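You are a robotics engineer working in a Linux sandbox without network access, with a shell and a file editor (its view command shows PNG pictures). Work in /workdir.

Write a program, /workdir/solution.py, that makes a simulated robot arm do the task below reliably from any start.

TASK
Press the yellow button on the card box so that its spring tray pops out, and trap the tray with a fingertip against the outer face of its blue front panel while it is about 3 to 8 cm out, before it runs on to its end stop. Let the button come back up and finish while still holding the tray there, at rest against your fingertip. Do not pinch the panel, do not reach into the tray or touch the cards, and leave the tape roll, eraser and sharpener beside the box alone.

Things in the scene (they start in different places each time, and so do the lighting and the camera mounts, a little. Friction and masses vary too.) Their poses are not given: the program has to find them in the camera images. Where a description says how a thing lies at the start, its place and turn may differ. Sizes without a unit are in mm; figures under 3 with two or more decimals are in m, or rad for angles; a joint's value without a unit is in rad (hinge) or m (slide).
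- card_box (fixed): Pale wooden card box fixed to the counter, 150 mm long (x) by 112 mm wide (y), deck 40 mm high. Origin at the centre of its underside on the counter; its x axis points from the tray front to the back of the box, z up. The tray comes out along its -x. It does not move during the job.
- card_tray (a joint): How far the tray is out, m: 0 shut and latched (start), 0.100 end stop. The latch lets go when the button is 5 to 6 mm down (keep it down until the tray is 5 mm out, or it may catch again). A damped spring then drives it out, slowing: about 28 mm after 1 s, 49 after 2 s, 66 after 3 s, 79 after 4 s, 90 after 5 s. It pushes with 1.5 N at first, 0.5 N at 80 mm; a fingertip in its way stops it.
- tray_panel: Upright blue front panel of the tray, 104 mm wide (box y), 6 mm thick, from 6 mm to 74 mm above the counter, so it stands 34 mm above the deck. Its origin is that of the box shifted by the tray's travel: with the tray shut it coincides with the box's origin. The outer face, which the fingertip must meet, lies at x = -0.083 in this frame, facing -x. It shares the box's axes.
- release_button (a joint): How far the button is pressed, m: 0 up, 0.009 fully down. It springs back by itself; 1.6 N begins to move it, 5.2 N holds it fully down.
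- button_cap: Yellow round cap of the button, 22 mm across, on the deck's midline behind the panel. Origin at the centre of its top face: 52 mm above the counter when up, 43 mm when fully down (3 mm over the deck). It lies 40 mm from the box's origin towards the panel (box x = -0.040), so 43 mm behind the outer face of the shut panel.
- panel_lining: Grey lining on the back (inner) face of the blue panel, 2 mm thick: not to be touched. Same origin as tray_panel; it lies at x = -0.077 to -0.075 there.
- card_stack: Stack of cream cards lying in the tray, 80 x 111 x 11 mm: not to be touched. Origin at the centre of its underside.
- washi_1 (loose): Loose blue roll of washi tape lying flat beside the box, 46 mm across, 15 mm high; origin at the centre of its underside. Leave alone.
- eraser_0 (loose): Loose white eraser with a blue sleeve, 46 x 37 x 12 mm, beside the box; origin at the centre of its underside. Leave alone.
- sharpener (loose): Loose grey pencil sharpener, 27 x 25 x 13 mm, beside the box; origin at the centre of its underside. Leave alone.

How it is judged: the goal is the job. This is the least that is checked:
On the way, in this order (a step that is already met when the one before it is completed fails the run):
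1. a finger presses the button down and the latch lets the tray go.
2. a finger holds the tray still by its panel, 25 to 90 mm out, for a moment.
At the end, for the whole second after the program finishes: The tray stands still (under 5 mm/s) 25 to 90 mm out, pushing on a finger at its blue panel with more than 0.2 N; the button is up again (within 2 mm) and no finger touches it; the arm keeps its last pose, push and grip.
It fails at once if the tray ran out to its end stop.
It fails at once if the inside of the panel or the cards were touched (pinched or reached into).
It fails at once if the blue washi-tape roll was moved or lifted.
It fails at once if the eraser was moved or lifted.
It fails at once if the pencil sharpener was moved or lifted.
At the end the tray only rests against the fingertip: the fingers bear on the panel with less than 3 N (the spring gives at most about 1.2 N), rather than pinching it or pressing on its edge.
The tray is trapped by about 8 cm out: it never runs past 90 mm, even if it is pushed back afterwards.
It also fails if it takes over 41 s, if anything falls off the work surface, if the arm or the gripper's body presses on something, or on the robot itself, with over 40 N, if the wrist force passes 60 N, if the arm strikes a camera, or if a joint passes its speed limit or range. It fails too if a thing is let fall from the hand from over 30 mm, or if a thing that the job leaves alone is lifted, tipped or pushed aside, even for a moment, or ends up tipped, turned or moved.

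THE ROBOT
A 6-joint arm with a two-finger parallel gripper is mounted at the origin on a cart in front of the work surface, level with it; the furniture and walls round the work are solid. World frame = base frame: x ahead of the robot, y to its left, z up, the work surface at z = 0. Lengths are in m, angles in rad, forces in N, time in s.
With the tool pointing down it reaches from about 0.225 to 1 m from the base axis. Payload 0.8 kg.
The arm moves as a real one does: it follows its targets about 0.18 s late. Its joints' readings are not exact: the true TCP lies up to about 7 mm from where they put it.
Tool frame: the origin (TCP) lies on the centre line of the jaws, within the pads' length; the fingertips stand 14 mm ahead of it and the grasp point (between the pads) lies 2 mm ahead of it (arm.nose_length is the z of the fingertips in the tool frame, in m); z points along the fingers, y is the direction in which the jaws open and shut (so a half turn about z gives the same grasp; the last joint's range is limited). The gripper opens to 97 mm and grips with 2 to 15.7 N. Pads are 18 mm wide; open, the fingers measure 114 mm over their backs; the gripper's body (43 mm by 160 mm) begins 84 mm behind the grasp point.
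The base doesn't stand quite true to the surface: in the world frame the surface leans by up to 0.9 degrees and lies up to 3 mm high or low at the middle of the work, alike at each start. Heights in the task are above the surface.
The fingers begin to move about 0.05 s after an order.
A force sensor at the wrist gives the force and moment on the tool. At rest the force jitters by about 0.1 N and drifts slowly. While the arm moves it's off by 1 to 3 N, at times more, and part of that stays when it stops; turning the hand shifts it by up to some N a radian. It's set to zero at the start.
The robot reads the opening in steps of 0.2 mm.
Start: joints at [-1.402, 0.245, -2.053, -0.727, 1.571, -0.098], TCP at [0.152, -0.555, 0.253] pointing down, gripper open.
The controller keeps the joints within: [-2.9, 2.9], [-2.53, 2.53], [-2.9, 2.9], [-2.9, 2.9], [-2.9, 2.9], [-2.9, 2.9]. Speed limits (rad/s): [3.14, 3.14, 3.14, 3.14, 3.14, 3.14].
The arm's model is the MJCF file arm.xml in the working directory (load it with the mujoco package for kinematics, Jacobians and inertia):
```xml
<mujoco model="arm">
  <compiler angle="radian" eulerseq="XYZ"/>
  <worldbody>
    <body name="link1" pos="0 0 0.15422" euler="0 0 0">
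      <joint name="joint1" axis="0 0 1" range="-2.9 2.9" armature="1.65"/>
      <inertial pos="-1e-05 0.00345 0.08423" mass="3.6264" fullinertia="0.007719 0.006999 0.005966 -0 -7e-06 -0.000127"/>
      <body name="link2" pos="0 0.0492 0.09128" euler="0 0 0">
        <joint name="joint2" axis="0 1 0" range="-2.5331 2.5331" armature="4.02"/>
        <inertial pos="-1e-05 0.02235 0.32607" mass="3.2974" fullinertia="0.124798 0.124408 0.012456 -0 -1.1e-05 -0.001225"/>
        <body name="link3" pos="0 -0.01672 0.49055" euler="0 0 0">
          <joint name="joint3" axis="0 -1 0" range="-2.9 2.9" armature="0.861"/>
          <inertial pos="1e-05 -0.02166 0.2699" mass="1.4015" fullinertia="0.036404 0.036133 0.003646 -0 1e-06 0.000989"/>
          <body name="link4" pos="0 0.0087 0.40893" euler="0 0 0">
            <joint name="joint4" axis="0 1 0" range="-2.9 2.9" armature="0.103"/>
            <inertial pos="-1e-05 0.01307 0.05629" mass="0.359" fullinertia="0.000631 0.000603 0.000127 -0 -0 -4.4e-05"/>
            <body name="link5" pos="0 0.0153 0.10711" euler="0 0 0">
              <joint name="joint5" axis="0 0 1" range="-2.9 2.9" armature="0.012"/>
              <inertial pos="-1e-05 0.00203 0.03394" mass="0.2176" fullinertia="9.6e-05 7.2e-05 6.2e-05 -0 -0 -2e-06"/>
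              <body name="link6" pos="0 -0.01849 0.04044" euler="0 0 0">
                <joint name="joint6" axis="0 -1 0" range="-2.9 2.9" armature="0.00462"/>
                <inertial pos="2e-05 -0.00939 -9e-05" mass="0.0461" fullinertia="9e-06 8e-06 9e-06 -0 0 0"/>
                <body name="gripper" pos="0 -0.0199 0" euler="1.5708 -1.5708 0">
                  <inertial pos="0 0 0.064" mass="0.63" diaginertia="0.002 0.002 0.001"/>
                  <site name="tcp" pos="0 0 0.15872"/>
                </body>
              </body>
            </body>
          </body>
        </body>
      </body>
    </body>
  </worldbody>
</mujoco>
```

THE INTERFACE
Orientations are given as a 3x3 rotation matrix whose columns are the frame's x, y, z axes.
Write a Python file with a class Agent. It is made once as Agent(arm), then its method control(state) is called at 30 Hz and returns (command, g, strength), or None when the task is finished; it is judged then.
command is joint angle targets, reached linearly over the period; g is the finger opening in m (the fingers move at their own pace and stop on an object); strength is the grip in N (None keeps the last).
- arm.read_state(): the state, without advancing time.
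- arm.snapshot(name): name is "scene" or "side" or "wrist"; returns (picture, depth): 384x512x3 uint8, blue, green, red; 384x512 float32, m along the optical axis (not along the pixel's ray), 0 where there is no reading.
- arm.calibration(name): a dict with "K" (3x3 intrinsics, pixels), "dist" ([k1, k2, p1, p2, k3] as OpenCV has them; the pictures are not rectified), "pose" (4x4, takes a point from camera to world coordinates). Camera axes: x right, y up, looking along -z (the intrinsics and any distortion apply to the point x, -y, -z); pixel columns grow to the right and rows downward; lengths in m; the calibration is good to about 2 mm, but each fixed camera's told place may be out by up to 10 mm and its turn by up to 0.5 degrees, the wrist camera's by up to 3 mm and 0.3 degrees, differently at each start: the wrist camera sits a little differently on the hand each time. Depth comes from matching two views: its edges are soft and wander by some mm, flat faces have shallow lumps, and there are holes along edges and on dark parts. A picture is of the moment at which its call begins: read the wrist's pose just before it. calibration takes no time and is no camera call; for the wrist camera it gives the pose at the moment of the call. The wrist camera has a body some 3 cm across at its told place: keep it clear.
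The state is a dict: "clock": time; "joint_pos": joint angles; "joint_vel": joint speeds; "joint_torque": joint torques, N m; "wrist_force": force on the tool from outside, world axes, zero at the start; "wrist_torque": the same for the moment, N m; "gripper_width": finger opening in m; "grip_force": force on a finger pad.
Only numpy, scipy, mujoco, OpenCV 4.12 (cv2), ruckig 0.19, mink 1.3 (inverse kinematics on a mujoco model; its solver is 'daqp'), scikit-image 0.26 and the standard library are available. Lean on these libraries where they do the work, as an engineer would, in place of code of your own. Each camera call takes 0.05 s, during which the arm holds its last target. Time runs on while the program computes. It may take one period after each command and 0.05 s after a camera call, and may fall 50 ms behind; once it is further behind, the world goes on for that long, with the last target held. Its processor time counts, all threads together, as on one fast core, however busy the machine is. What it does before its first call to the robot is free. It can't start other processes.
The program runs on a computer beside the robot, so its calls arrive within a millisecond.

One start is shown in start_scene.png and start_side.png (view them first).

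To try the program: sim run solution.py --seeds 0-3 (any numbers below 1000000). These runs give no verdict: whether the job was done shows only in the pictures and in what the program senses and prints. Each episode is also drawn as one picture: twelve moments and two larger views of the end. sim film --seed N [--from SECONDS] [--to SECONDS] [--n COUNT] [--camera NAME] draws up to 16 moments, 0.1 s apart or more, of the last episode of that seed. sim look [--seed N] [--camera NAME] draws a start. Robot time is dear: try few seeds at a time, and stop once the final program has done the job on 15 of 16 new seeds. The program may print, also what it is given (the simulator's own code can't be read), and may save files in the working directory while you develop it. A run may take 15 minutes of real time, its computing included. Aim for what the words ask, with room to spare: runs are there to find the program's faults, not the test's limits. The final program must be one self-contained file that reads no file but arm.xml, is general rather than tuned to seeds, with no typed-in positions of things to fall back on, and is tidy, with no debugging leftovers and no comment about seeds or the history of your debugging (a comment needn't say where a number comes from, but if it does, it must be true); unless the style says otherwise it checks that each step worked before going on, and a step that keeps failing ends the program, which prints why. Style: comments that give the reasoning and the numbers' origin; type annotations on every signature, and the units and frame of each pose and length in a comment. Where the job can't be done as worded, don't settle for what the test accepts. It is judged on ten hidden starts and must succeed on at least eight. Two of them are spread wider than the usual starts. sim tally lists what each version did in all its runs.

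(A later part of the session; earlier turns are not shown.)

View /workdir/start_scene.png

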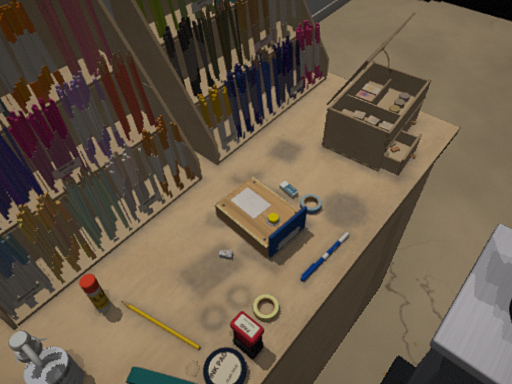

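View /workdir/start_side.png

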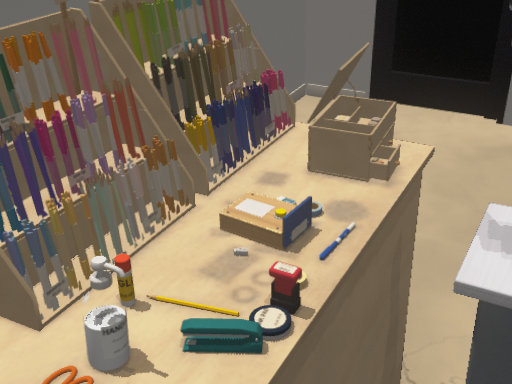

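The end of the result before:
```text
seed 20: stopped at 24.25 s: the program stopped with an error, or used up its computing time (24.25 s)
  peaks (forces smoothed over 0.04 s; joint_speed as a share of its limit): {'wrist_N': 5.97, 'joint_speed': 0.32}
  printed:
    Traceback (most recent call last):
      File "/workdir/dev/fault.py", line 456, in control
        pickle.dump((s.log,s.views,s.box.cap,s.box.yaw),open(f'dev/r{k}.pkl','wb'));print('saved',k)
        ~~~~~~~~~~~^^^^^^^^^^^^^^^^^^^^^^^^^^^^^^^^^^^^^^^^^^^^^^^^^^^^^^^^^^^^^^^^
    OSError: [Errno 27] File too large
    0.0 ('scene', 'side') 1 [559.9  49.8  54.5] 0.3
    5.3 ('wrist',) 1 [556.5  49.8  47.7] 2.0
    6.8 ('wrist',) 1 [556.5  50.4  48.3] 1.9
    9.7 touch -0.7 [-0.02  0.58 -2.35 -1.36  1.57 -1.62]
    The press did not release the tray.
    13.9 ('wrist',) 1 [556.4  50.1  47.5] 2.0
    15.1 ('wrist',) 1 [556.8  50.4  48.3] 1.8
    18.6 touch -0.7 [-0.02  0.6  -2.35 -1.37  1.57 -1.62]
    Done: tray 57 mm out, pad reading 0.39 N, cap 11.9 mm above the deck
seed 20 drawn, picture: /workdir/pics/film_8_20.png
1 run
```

```bash
cd /workdir; rm -f dev/r*.pkl; sim run solution.py --seeds 1000-1003; sim run solution.py --seeds 1004-1007
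```

```text
seed 1000: ran (17.62 s)
  peaks (forces smoothed over 0.04 s; joint_speed as a share of its limit): {'wrist_N': 5.74, 'joint_speed': 0.32}
  printed:
    Done: tray 57 mm out, pad reading 0.40 N, cap 12.2 mm above the deck
seed 1001: ran (17.82 s)
  peaks (forces smoothed over 0.04 s; joint_speed as a share of its limit): {'wrist_N': 5.61, 'joint_speed': 0.32}
  printed:
    Done: tray 55 mm out, pad reading 0.41 N, cap 11.7 mm above the deck
seed 1002: ran (18.05 s)
  peaks (forces smoothed over 0.04 s; joint_speed as a share of its limit): {'wrist_N': 5.52, 'joint_speed': 0.32}
  printed:
    Done: tray 57 mm out, pad reading 0.39 N, cap 12.0 mm above the deck
seed 1003: ran (17.85 s)
  peaks (forces smoothed over 0.04 s; joint_speed as a share of its limit): {'wrist_N': 6.01, 'joint_speed': 0.32}
  printed:
    Done: tray 57 mm out, pad reading 0.40 N, cap 11.7 mm above the deck
seed 1000 drawn, picture: /workdir/pics/film_12_1000.png
seed 1001 drawn, picture: /workdir/pics/film_12_1001.png
seed 1002 drawn, picture: /workdir/pics/film_12_1002.png
seed 1003 drawn, picture: /workdir/pics/film_12_1003.png
4 run
seed 1004: ran (18.12 s)
  peaks (forces smoothed over 0.04 s; joint_speed as a share of its limit): {'wrist_N': 5.91, 'joint_speed': 0.32}
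  printed:
    Done: tray 57 mm out, pad reading 0.40 N, cap 11.9 mm above the deck
seed 1005: ran (17.55 s)
  peaks (forces smoothed over 0.04 s; joint_speed as a share of its limit): {'wrist_N': 5.89, 'joint_speed': 0.32}
  printed:
    Done: tray 57 mm out, pad reading 0.40 N, cap 11.8 mm above the deck
seed 1006: ran (17.18 s)
  peaks (forces smoothed over 0.04 s; joint_speed as a share of its limit): {'wrist_N': 5.8, 'joint_speed': 0.32}
  printed:
    Done: tray 58 mm out, pad reading 0.39 N, cap 12.1 mm above the deck
seed 1007: ran (17.63 s)
  peaks (forces smoothed over 0.04 s; joint_speed as a share of its limit): {'wrist_N': 5.92, 'joint_speed': 0.32}
  printed:
    Done: tray 58 mm out, pad reading 0.39 N, cap 11.8 mm above the deck
seed 1004 drawn, picture: /workdir/pics/film_16_1004.png
seed 1005 drawn, picture: /workdir/pics/film_16_1005.png
seed 1006 drawn, picture: /workdir/pics/film_16_1006.png
seed 1007 drawn, picture: /workdir/pics/film_16_1007.png
4 run
```

```bash
cd /workdir; sim run solution.py --seeds 1008-1011; sim run solution.py --seeds 1012-1015; python3 - <<'E'
import cv2,glob,numpy as np
F=[glob.glob(f'pics/film_*_{s}.png')[0] for s in range(1000,1016)]
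I=[cv2.imread(f) for f in F]
W=[cv2.resize(i[675:,:600],(480,360),interpolation=cv2.INTER_AREA) for i in I]
cv2.imwrite('dev/v.png',np.vstack([np.hstack(W[k:k+4]) for k in range(0,16,4)]))
C=[np.hstack([cv2.resize(i[50:160,80:240],None,fx=1.5,fy=1.5),cv2.resize(i[500:610,980:1140],None,fx=1.5,fy=1.5)]) for i in I]
cv2.imwrite('dev/w.png',np.vstack([np.hstack(C[k:k+4]) for k in range(0,16,4)]))
E
sim tally
```

View /workdir/dev/v.png

View /workdir/dev/w.png

```bash
cd /workdir; cat solution.py
```

```text
seed 1008: ran (17.68 s)
  peaks (forces smoothed over 0.04 s; joint_speed as a share of its limit): {'wrist_N': 5.53, 'joint_speed': 0.32}
  printed:
    Done: tray 58 mm out, pad reading 0.39 N, cap 11.8 mm above the deck
seed 1009: ran (17.62 s)
  peaks (forces smoothed over 0.04 s; joint_speed as a share of its limit): {'wrist_N': 6.25, 'joint_speed': 0.32}
  printed:
    Done: tray 59 mm out, pad reading 0.39 N, cap 11.9 mm above the deck
seed 1010: ran (16.88 s)
  peaks (forces smoothed over 0.04 s; joint_speed as a share of its limit): {'wrist_N': 5.96, 'joint_speed': 0.32}
  printed:
    Done: tray 56 mm out, pad reading 0.40 N, cap 11.9 mm above the deck
seed 1011: ran (17.45 s)
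  peaks (forces smoothed over 0.04 s; joint_speed as a share of its limit): {'wrist_N': 5.66, 'joint_speed': 0.32}
  printed:
    Done: tray 58 mm out, pad reading 0.39 N, cap 12.0 mm above the deck
seed 1008 drawn, picture: /workdir/pics/film_20_1008.png
seed 1009 drawn, picture: /workdir/pics/film_20_1009.png
seed 1010 drawn, picture: /workdir/pics/film_20_1010.png
seed 1011 drawn, picture: /workdir/pics/film_20_1011.png
4 run
seed 1012: ran (16.95 s)
  peaks (forces smoothed over 0.04 s; joint_speed as a share of its limit): {'wrist_N': 5.84, 'joint_speed': 0.32}
  printed:
    Done: tray 59 mm out, pad reading 0.38 N, cap 11.5 mm above the deck
seed 1013: ran (17.08 s)
  peaks (forces smoothed over 0.04 s; joint_speed as a share of its limit): {'wrist_N': 5.85, 'joint_speed': 0.32}
  printed:
    Done: tray 59 mm out, pad reading 0.38 N, cap 11.7 mm above the deck
seed 1014: ran (17.48 s)
  peaks (forces smoothed over 0.04 s; joint_speed as a share of its limit): {'wrist_N': 5.66, 'joint_speed': 0.32}
  printed:
    Done: tray 56 mm out, pad reading 0.40 N, cap 11.7 mm above the deck
seed 1015: ran (17.88 s)
  peaks (forces smoothed over 0.04 s; joint_speed as a share of its limit): {'wrist_N': 5.9, 'joint_speed': 0.32}
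  printed:
    Done: tray 55 mm out, pad reading 0.41 N, cap 11.9 mm above the deck
seed 1012 drawn, picture: /workdir/pics/film_24_1012.png
seed 1013 drawn, picture: /workdir/pics/film_24_1013.png
seed 1014 drawn, picture: /workdir/pics/film_24_1014.png
seed 1015 drawn, picture: /workdir/pics/film_24_1015.png
4 run
version 1, dev/probe.py: 1 runs, on seeds 0; peak wrist force 0 N, highest fall 0 mm, largest shift of a thing to be left alone 0 mm
version 2, dev/explore.py: 1 runs, on seeds 0; peak wrist force 20 N, highest fall 0 mm, largest shift of a thing to be left alone 0 mm
version 3, dev/logged.py: 3 runs, on seeds 3,15,31; peak wrist force 6 N, highest fall 0 mm, largest shift of a thing to be left alone 0 mm
version 4, dev/long.py: 2 runs, on seeds 0-1; peak wrist force 6 N, highest fall 0 mm, largest shift of a thing to be left alone 0 mm
version 5, dev/fault.py: 1 runs, on seeds 20; peak wrist force 6 N, highest fall 0 mm, largest shift of a thing to be left alone 0 mm
version 6, solution.py as it stands: 16 runs, on seeds 1000-1015; peak wrist force 6 N, highest fall 0 mm, largest shift of a thing to be left alone 0 mm
```

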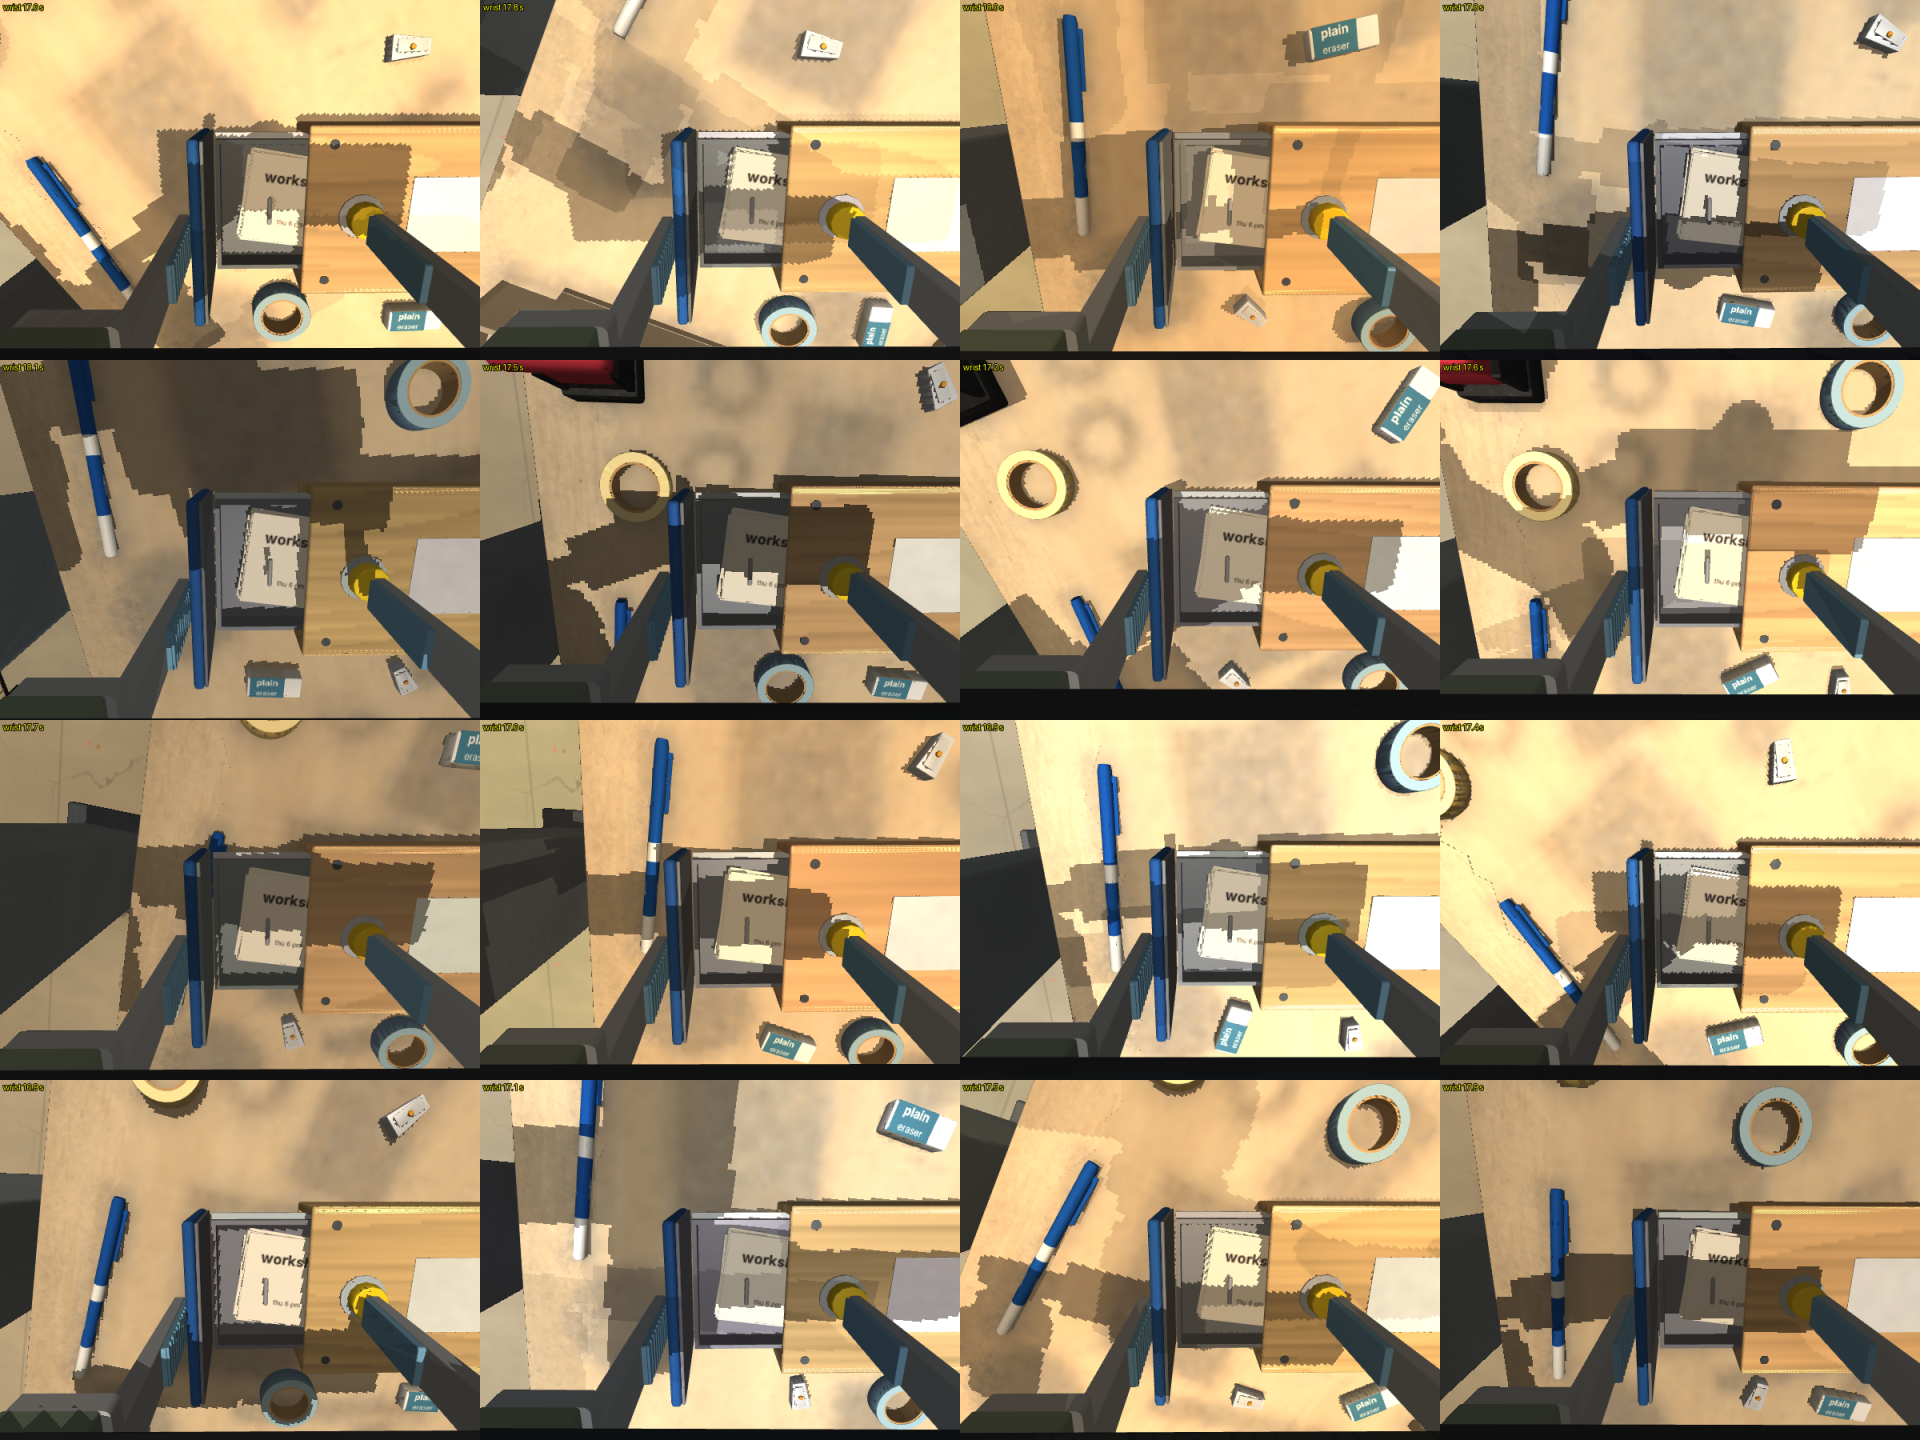

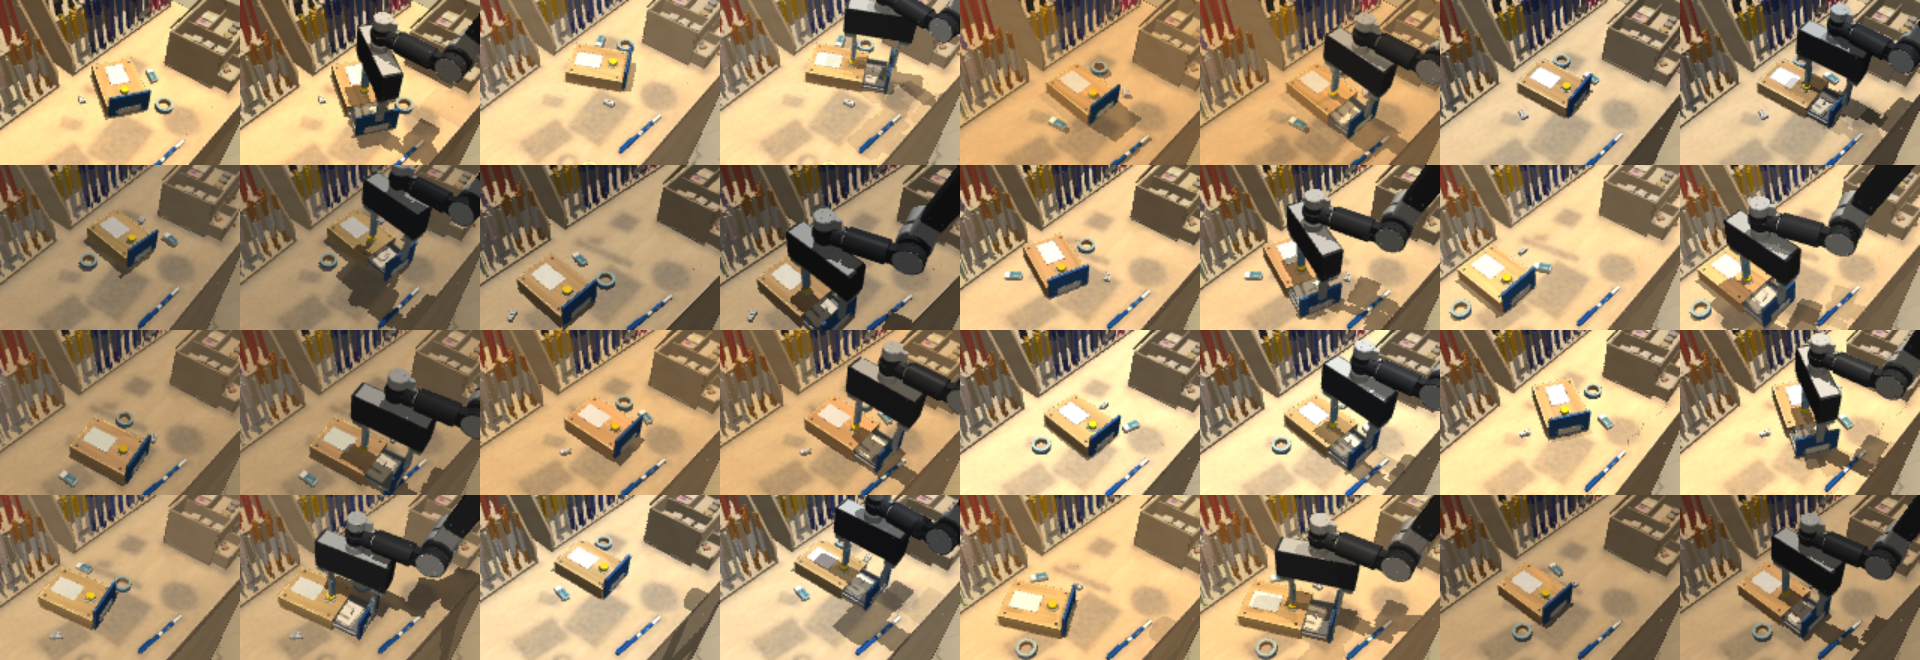

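```text
"""Release the card box's spring tray and trap it against a fingertip.

The hand points down with its jaws wide open along the box's axis, astride the blue panel.
The rear finger presses the button while the front finger already stands in the tray's path,
so the catch does not depend on timing:

    travel = 96.5 opening + 4.5 half a finger - 43 from button to panel face = 58 mm.

The panel stands 22 mm above the raised button. With both fingertips 8 mm above the button,
the button is free and the front fingertip still covers the top 14 mm of the panel's face.

Units are m, rad, N and s. Two frames are used besides the robot's tool frame:
  world: the robot's base frame, z up;
  cap:   origin at the centre of the raised button's top face, axes those of the box
         (x from the panel to the back of the box, z up; the tray comes out along -x).
"""

from collections.abc import Generator, Iterator
from dataclasses import dataclass
from typing import Any

import cv2
import mink
import mujoco
import numpy as np
import ruckig

Array = np.ndarray
Steps = Iterator[None]  # a piece of the job; it yields once per control period

PERIOD = 1 / 30  # s

# The box, from the task's description (m, cap frame).
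CAP_DIAMETER = 0.022
DECK_Z = -0.012  # deck 40 mm, cap 52 mm above the counter
PANEL_TOP_Z = 0.022  # panel 74 mm above the counter
PANEL_X = -0.039  # middle of the shut panel's top edge, lining included
PANEL_WIDTH = 0.104

# The hand.
OPENING = 0.097  # m, fully open throughout, so the panel cannot be pinched
GRIP = 15.0  # N, near the maximum, so that friction on the cap cannot push the jaws shut
FINGER_Y = (0.097 + 0.114) / 4  # m, tool frame: midway between a finger's pad and its back

# Heights of the fingertips above the cap (m).
TRANSIT_HEIGHT = 0.30  # 0.35 m up; the open chest on the way measures 0.25 m in the depth images
LOOK_HEIGHTS = (0.100, 0.045)  # the first allows for the fixed cameras' 20 mm errors
HOLD_HEIGHT = 0.008

# Pressing. The arm is stiff (about 8 N/mm), so the stroke stops short of the button's bottom.
PRESS_SPEED = 0.008  # m/s: the arm's 0.18 s lag is then 1.4 mm
PRESS_STROKE = 0.008  # m from first touch: the latch lets go by 6 mm, the bottom is at 9 mm
PRESS_REACH = 0.014  # m below the cap as seen: the stroke plus 6 mm for the camera's error
TOUCH_PAD_FORCE = 0.3  # N; the pad reading is half the load on one finger, so 1.6 N reads 0.8
TOUCH_WRIST_FORCE = 3.0  # N; second sign of a touch, above the wrist sensor's error in motion
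BOTTOM_FORCE = 8.0  # N at the wrist, well over the 5.2 N that holds the button fully down
KNOCK_FORCE = 15.0  # N at the wrist, well above the sensor's error on fast moves

# Judging the tray.
RELEASED_TRAVEL = 0.010  # m, twice the travel up to which the latch may catch again
SHUT_TRAVEL = 0.004  # m; less than this is measuring error
TRAPPED_TRAVEL = (0.030, 0.080)  # m, as the task asks
TRAPPED_PAD_FORCE = (0.15, 0.75)  # N on the pad reading: 0.3 to 1.5 N on the front finger
# Joint friction lets the arm slip its last millimetre up to 2 s after a move, which would
# jog the tray. So the job ends only after a window that long with nothing moving.
QUIET_TIME = 2.0  # s
QUIET_WINDOWS = 4  # the tray needs about 2.5 s to reach the finger

ATTEMPTS = 3  # at seeing the box, and at pressing the button

# Colours (OpenCV HSV). The deck can be nearly as yellow as the cap, so several saturation
# floors are tried and shape decides; haze leaves the panel's face rather pale.
YELLOW_HUE = (20, 40)
YELLOW_FLOORS = (140, 170, 200, 230)
BLUE = ((100, 45, 15), (145, 255, 255))


class Failure(Exception):
    """A step did not work; the message says why."""


@dataclass
class View:
    """One camera picture, pixel by pixel."""

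    hsv: Array
    points: Array  # m, world frame; NaN where there is no depth
    pixel_size: Array  # m across one pixel, at that pixel's depth

    def yellow(self, floor: int) -> Array:
        """Mask of the yellow pixels at least as saturated as `floor`."""
        return cv2.inRange(self.hsv, (YELLOW_HUE[0], floor, 25), (YELLOW_HUE[1], 255, 255))


@dataclass
class Box:
    """The cap frame, as located in the world."""

    cap: Array  # m, world frame
    yaw: float  # rad, of the box's x axis about world z

    @property
    def axes(self) -> Array:
        """Rotation from the cap frame to the world."""
        cos, sin = np.cos(self.yaw), np.sin(self.yaw)
        return np.array([[cos, -sin, 0.0], [sin, cos, 0.0], [0.0, 0.0, 1.0]])

    def local(self, points: Array) -> Array:
        """World points (m) in the cap frame (m), as rows."""
        return (points.reshape(-1, 3) - self.cap) @ self.axes


def within(points: Array, low: tuple[float, ...], high: tuple[float, ...]) -> Array:
    """The rows of `points` between two corners (m, all in one frame); NaN rows drop out."""
    return points[np.all((points > low) & (points < high), axis=1)]


def find_box(view: View) -> Box | None:
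    """The box with its tray shut: a cap-sized yellow spot with the panel and deck round it."""
    has_depth = view.pixel_size > 0
    blue = view.points[(cv2.inRange(view.hsv, *BLUE) > 0) & has_depth]
    for floor in YELLOW_FLOORS:
        count, labels, stats, _ = cv2.connectedComponentsWithStats(view.yellow(floor))
        for label in range(1, count):
            area = stats[label, cv2.CC_STAT_AREA]
            if area < 25:  # the cap covers some 70 pixels in the scene camera
                continue
            spot = (labels == label) & has_depth
            if spot.sum() < area / 3:
                continue
            diameter = 2 * np.sqrt(area / np.pi) * np.median(view.pixel_size[spot])
            if not 0.7 < diameter / CAP_DIAMETER < 1.3:
                continue
            box = fit_box(cap_centre(view.points[spot]), blue, view.points)
            if box is not None:
                return box
    return None


def cap_centre(points: Array) -> Array:
    """Centre of the cap's top face from points on the cap (both m, world frame)."""
    height = np.median(points[:, 2])
    # Points over 2 mm lower lie on the cap's side and would pull the centre to the camera.
    top = points[points[:, 2] > height - 0.002]
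    return np.append(top[:, :2].mean(axis=0), height)


def fit_box(cap: Array, blue: Array, points: Array) -> Box | None:
    """The box round a supposed cap, or None if its panel and deck are not there.

    All points are in m, world frame. The tests on shape reject the rack's yellow and blue pens.
    """
    # Only the panel's upper part: the tape roll, the eraser and the deck's bluish label lie
    # lower, the gripper's blue pads higher.
    panel = within(blue - cap, (-0.085, -0.085, DECK_Z / 2), (0.085, 0.085, PANEL_TOP_Z + 0.010))
    if len(panel) < 30:
        return None
    # In mm, so that the Huber loss discounts points more than about 1 mm off the line.
    line = cv2.fitLine(panel[:, :2].astype(np.float32) * 1000, cv2.DIST_HUBER, 0, 0.01, 0.01)
    along, through = line[:2, 0], line[2:, 0]
    normal = np.array([along[1], -along[0]])
    if normal @ through > 0:  # the box's x axis points from the panel towards the cap
        normal = -normal
    box = Box(cap, float(np.arctan2(normal[1], normal[0])))

    panel = panel @ box.axes  # m, cap frame
    left, right = np.percentile(panel[:, 1], [2, 98])
    if not 0.7 < (right - left) / PANEL_WIDTH < 1.3:
        return None
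    if abs(np.median(panel[:, 0]) - PANEL_X) > 0.015:
        return None
    deck = within(box.local(points), (0.020, -0.040, -0.060), (0.090, 0.040, 0.030))
    if len(deck) < 30 or np.mean(np.abs(deck[:, 2] - DECK_Z) < 0.008) < 0.7:
        return None
    return box


def tray_travel(view: View, box: Box) -> float:
    """How far the tray is out (m) in a wrist view, NaN if its panel cannot be seen."""
    # In a strip on the camera's side of the fingers, only the panel's top edge is this high.
    points = box.local(view.points)  # m, cap frame
    edge = within(points, (-0.150, 0.018, PANEL_TOP_Z - 0.008), (-0.020, 0.045, PANEL_TOP_Z + 0.010))
    return float(PANEL_X - np.median(edge[:, 0])) if len(edge) >= 30 else np.nan


def cap_height(view: View, box: Box) -> float:
    """Height of the cap above the deck beside it (m) in a wrist view, NaN if it is hidden."""
    points = box.local(view.points)  # m, cap frame
    yellow = points[view.yellow(YELLOW_FLOORS[0]).ravel() > 0]
    # The quarter facing the camera, which the finger above the cap does not hide.
    cap = within(yellow, (-0.008, 0.0, DECK_Z), (0.0, 0.008, 0.005))
    deck = within(points, (-0.015, 0.020, DECK_Z - 0.008), (0.015, 0.040, DECK_Z + 0.008))
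    if min(len(cap), len(deck)) < 10:
        return np.nan
    return float(np.median(cap[:, 2]) - np.median(deck[:, 2]))


def profile(change: Array, speed: float, acceleration: float) -> list[Array]:
    """Offsets, one per period, along a straight jerk-limited move from rest to rest.

    The limits hold for each coordinate, in the units of `change` per s and per s^2.
    """
    size = len(change)
    move = ruckig.InputParameter(size)
    move.target_position = change.tolist()
    move.max_velocity = [speed] * size
    move.max_acceleration = [acceleration] * size
    move.max_jerk = [acceleration / 0.15] * size  # full acceleration builds up in 0.15 s
    move.synchronization = ruckig.Synchronization.Phase
    path = ruckig.Trajectory(size)
    ruckig.Ruckig(size).calculate(move, path)
    times = np.append(np.arange(PERIOD, path.duration, PERIOD), path.duration)
    return [np.array(path.at_time(time)[0]) for time in times]


class Kinematics:
    """Between joint angles (rad) and the TCP's pose (4x4, m, world frame)."""

    def __init__(self) -> None:
        model = mujoco.MjModel.from_xml_path("arm.xml")
        self.configuration = mink.Configuration(model)
        self.task = mink.FrameTask("tcp", "site", position_cost=1.0, orientation_cost=1.0)
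        self.limits = [mink.ConfigurationLimit(model, min_distance_from_limits=0.05)]

    def forward(self, joints: Array) -> Array:
        self.configuration.update(joints)
        return self.configuration.get_transform_frame_to_world("tcp", "site").as_matrix()

    def inverse(self, pose: Array, guess: Array) -> Array:
        self.configuration.update(guess)
        self.task.set_target(mink.SE3.from_matrix(pose))
        for _ in range(100):
            if np.linalg.norm(self.task.compute_error(self.configuration)) < 1e-5:
                return self.configuration.q.copy()
            step = mink.solve_ik(self.configuration, [self.task], 1.0, "daqp", 1e-3, limits=self.limits)
            self.configuration.integrate_inplace(step, 1.0)
        raise Failure(f"the arm cannot take the pose needed at {pose[:3, 3].round(3)} m")


class Agent:
    """Runs the job as a generator, one step per control period."""

    def __init__(self, arm: Any) -> None:
        self.arm = arm
        self.kinematics = Kinematics()
        self.state: dict[str, Any] = arm.read_state()
        self.target: Array = self.state["joint_pos"].copy()  # rad, the joint command
        self.steps = self.job()

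    def control(self, state: dict[str, Any]) -> tuple[Array, float, float] | None:
        self.state = state
        try:
            next(self.steps)
        except StopIteration:
            return None
        except Failure as failure:
            print(f"Failed: {failure}")
            return None
        return self.target, OPENING, GRIP

    # The job

    def job(self) -> Steps:
        box = yield from self.locate(("scene", "side"))
        yield from self.travel_to(box)
        for _ in range(ATTEMPTS):
            # The wrist camera moves with the hand, so looking from just above the button
            # cancels the error of the joint readings.
            for height in LOOK_HEIGHTS:
                yield from self.move_straight(self.hand_pose(box, height), 0.25)
                yield from self.settle()
                box = yield from self.locate(("wrist",))
            yield from self.move_straight(self.hand_pose(box, HOLD_HEIGHT), 0.05)
            yield from self.settle()

            touch = yield from self.press(box)
            yield from self.await_release(box)
            # Lift before the tray arrives, so that it comes to rest on the fingertip itself.
            hold = self.hand_pose(box, touch + HOLD_HEIGHT)  # TCP pose, m, world frame
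            yield from self.move_straight(hold, 0.04, guarded=False)
            yield from self.settle()

            # The front finger may leave the tray's path only if the tray is seen to be shut.
            if not tray_travel(self.look("wrist"), box) < SHUT_TRAVEL:
                yield from self.confirm_trap(box)
                return
            print("The press did not release the tray.")
        raise Failure(f"the tray stayed shut after {ATTEMPTS} presses")

    def locate(self, cameras: tuple[str, ...]) -> Generator[None, None, Box]:
        """Find the box with the first of `cameras` that shows it."""
        for camera in cameras * ATTEMPTS:
            box = find_box(self.look(camera))
            if box is not None:
                return box
            yield
        raise Failure(f"no yellow button beside a blue panel in the {' or '.join(cameras)} view")

    def travel_to(self, box: Box) -> Steps:
        """Rise, then swing over the things on the counter to high above the box."""
        above = self.hand_pose(box, TRANSIT_HEIGHT)  # TCP pose, m, world frame
        raised = self.kinematics.forward(self.target)  # likewise
        raised[2, 3] = above[2, 3]
        yield from self.move_straight(raised, 0.25)
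        # Guessing the base's turn keeps the elbow and wrist on their present branch.
        guess = np.append(np.arctan2(above[1, 3], above[0, 3]), self.target[1:])
        start = self.target
        for offset in profile(self.kinematics.inverse(above, guess) - start, 1.0, 2.0):
            self.target = start + offset
            yield
            self.check_free()

    def press(self, box: Box) -> Generator[None, None, float]:
        """Push the button down; return the fingertips' height at first touch (m, cap frame)."""
        resting_force = self.state["wrist_force"][2]
        level = self.hand_pose(box, 0.0)[2, 3]  # m, world z of the TCP with the tips at the cap
        height, floor, touch = HOLD_HEIGHT, -PRESS_REACH, None  # m, fingertips in the cap frame
        while height > floor:
            height = max(floor, height - PRESS_SPEED * PERIOD)
            self.target = self.kinematics.inverse(self.hand_pose(box, height), self.target)
            yield
            force = self.state["wrist_force"][2] - resting_force
            touching = self.state["grip_force"] > TOUCH_PAD_FORCE or force > TOUCH_WRIST_FORCE
            if touching and touch is None:
                touch = self.tcp()[2] - level
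                floor = max(floor, touch - PRESS_STROKE)
            if force > BOTTOM_FORCE:
                break
        # With no touch felt, the camera's height for the cap is the best there is.
        return 0.0 if touch is None else float(touch)

    def await_release(self, box: Box) -> Steps:
        """Keep the button down until the tray is seen clear of the latch, 1.5 s at most."""
        deadline = self.state["clock"] + 1.5
        while self.state["clock"] < deadline:
            yield from self.wait(0.1)
            if tray_travel(self.look("wrist"), box) > RELEASED_TRAVEL:
                return

    def confirm_trap(self, box: Box) -> Steps:
        """Stand still until touch and sight agree that the tray rests on the fingertip."""
        previous = np.nan  # m, the tray's travel in the picture before
        for _ in range(QUIET_WINDOWS):
            pads, places = [], []  # N; m, world frame
            for _ in self.wait(QUIET_TIME):
                yield
                pads.append(self.state["grip_force"])
                places.append(self.tcp())
            view = self.look("wrist")
            travel, cap = tray_travel(view, box), cap_height(view, box)
            checks = {
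                "the tray is not 3 to 8 cm out": TRAPPED_TRAVEL[0] < travel < TRAPPED_TRAVEL[1],
                "the tray is not still": abs(travel - previous) < 0.001,
                "the arm is not still": np.ptp(places, axis=0).max() < 0.0003,
                "the tray does not push on the finger": min(pads) > TRAPPED_PAD_FORCE[0],
                "the fingers bear more than the spring": max(pads) < TRAPPED_PAD_FORCE[1],
                "the button is not seen to be up": cap > -DECK_Z - 0.002,
            }
            faults = [fault for fault, passed in checks.items() if not passed]
            readings = (
                f"tray {travel * 1000:.0f} mm out, pad reading {pads[-1]:.2f} N, "
                f"cap {cap * 1000:.1f} mm above the deck"
            )
            if not faults:
                print(f"Done: {readings}")
                return
            previous = travel
        raise Failure(f"{'; '.join(faults)} ({readings})")

    # Moving and sensing

    def hand_pose(self, box: Box, height: float) -> Array:
        """TCP pose (4x4, m, world frame) with the rear fingertip `height` (m) above the cap.

        The rear finger is the one at tool +y. It is the farther from the wrist camera,
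        so it hides less of the cap, and the camera is then on the box's +y side.
        """
        back, left, up = box.axes.T
        pose = np.eye(4)
        pose[:3, :3] = np.column_stack([left, back, -up])
        pose[:3, 3] = box.cap - FINGER_Y * back + (height + self.arm.nose_length) * up
        return pose

    def move_straight(self, pose: Array, speed: float, guarded: bool = True) -> Steps:
        """Take the TCP straight to `pose` (4x4, m, world frame) at about `speed` (m/s)."""
        start = self.kinematics.forward(self.target)  # TCP pose, m, world frame
        turn = mink.SO3.from_matrix(start[:3, :3].T @ pose[:3, :3]).log()
        lever = 0.1  # m: a turn is timed as the arc of a point this far from the TCP
        for offset in profile(np.append(pose[:3, 3] - start[:3, 3], turn * lever), speed, 0.5):
            waypoint = start.copy()
            waypoint[:3, 3] += offset[:3]
            waypoint[:3, :3] = start[:3, :3] @ mink.SO3.exp(offset[3:] / lever).as_matrix()
            self.target = self.kinematics.inverse(waypoint, self.target)
            yield
            if guarded:
                self.check_free()

    def check_free(self) -> None:
        """Stop if the hand meets something on a move that should touch nothing."""
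        if np.linalg.norm(self.state["wrist_force"]) > KNOCK_FORCE:
            raise Failure("the hand ran into something")

    def settle(self) -> Steps:
        """Wait until the lagging arm has stopped at its target."""
        goal = self.kinematics.forward(self.target)[:3, 3]  # m, world frame
        for _ in self.wait(2.0):
            yield
            error = np.linalg.norm(self.tcp() - goal)
            if error < 0.001 and np.abs(self.state["joint_vel"]).max() < 0.005:
                return
        # Joint friction can hold the arm a little short, and 3 mm is harmless on a 22 mm cap.
        if error > 0.003:
            raise Failure(f"the arm stopped {error * 1000:.0f} mm from its target")

    def wait(self, duration: float) -> Steps:
        """Hold the target for `duration` (s)."""
        for _ in range(round(duration / PERIOD)):
            yield

    def tcp(self) -> Array:
        """The TCP's position by the joint readings (m, world frame)."""
        return self.kinematics.forward(self.state["joint_pos"])[:3, 3]

    def look(self, camera: str) -> View:
        """Take a picture and place its pixels in the world."""
        calibration = self.arm.calibration(camera)
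        picture, depth = self.arm.snapshot(camera)
        rows, columns = np.indices(depth.shape, dtype=np.float32)
        pixels = np.dstack([columns, rows]).reshape(-1, 1, 2)
        rays = cv2.undistortPoints(pixels, calibration["K"], calibration["dist"])
        rays = rays.reshape(*depth.shape, 2)
        # OpenCV's camera has y down and looks along +z; the robot's has y up and looks along -z.
        points = np.dstack([rays[..., 0] * depth, -rays[..., 1] * depth, -depth])
        points = points @ calibration["pose"][:3, :3].T + calibration["pose"][:3, 3]
        points[depth <= 0] = np.nan
        return View(cv2.cvtColor(picture, cv2.COLOR_BGR2HSV), points, depth / calibration["K"][0, 0])
```

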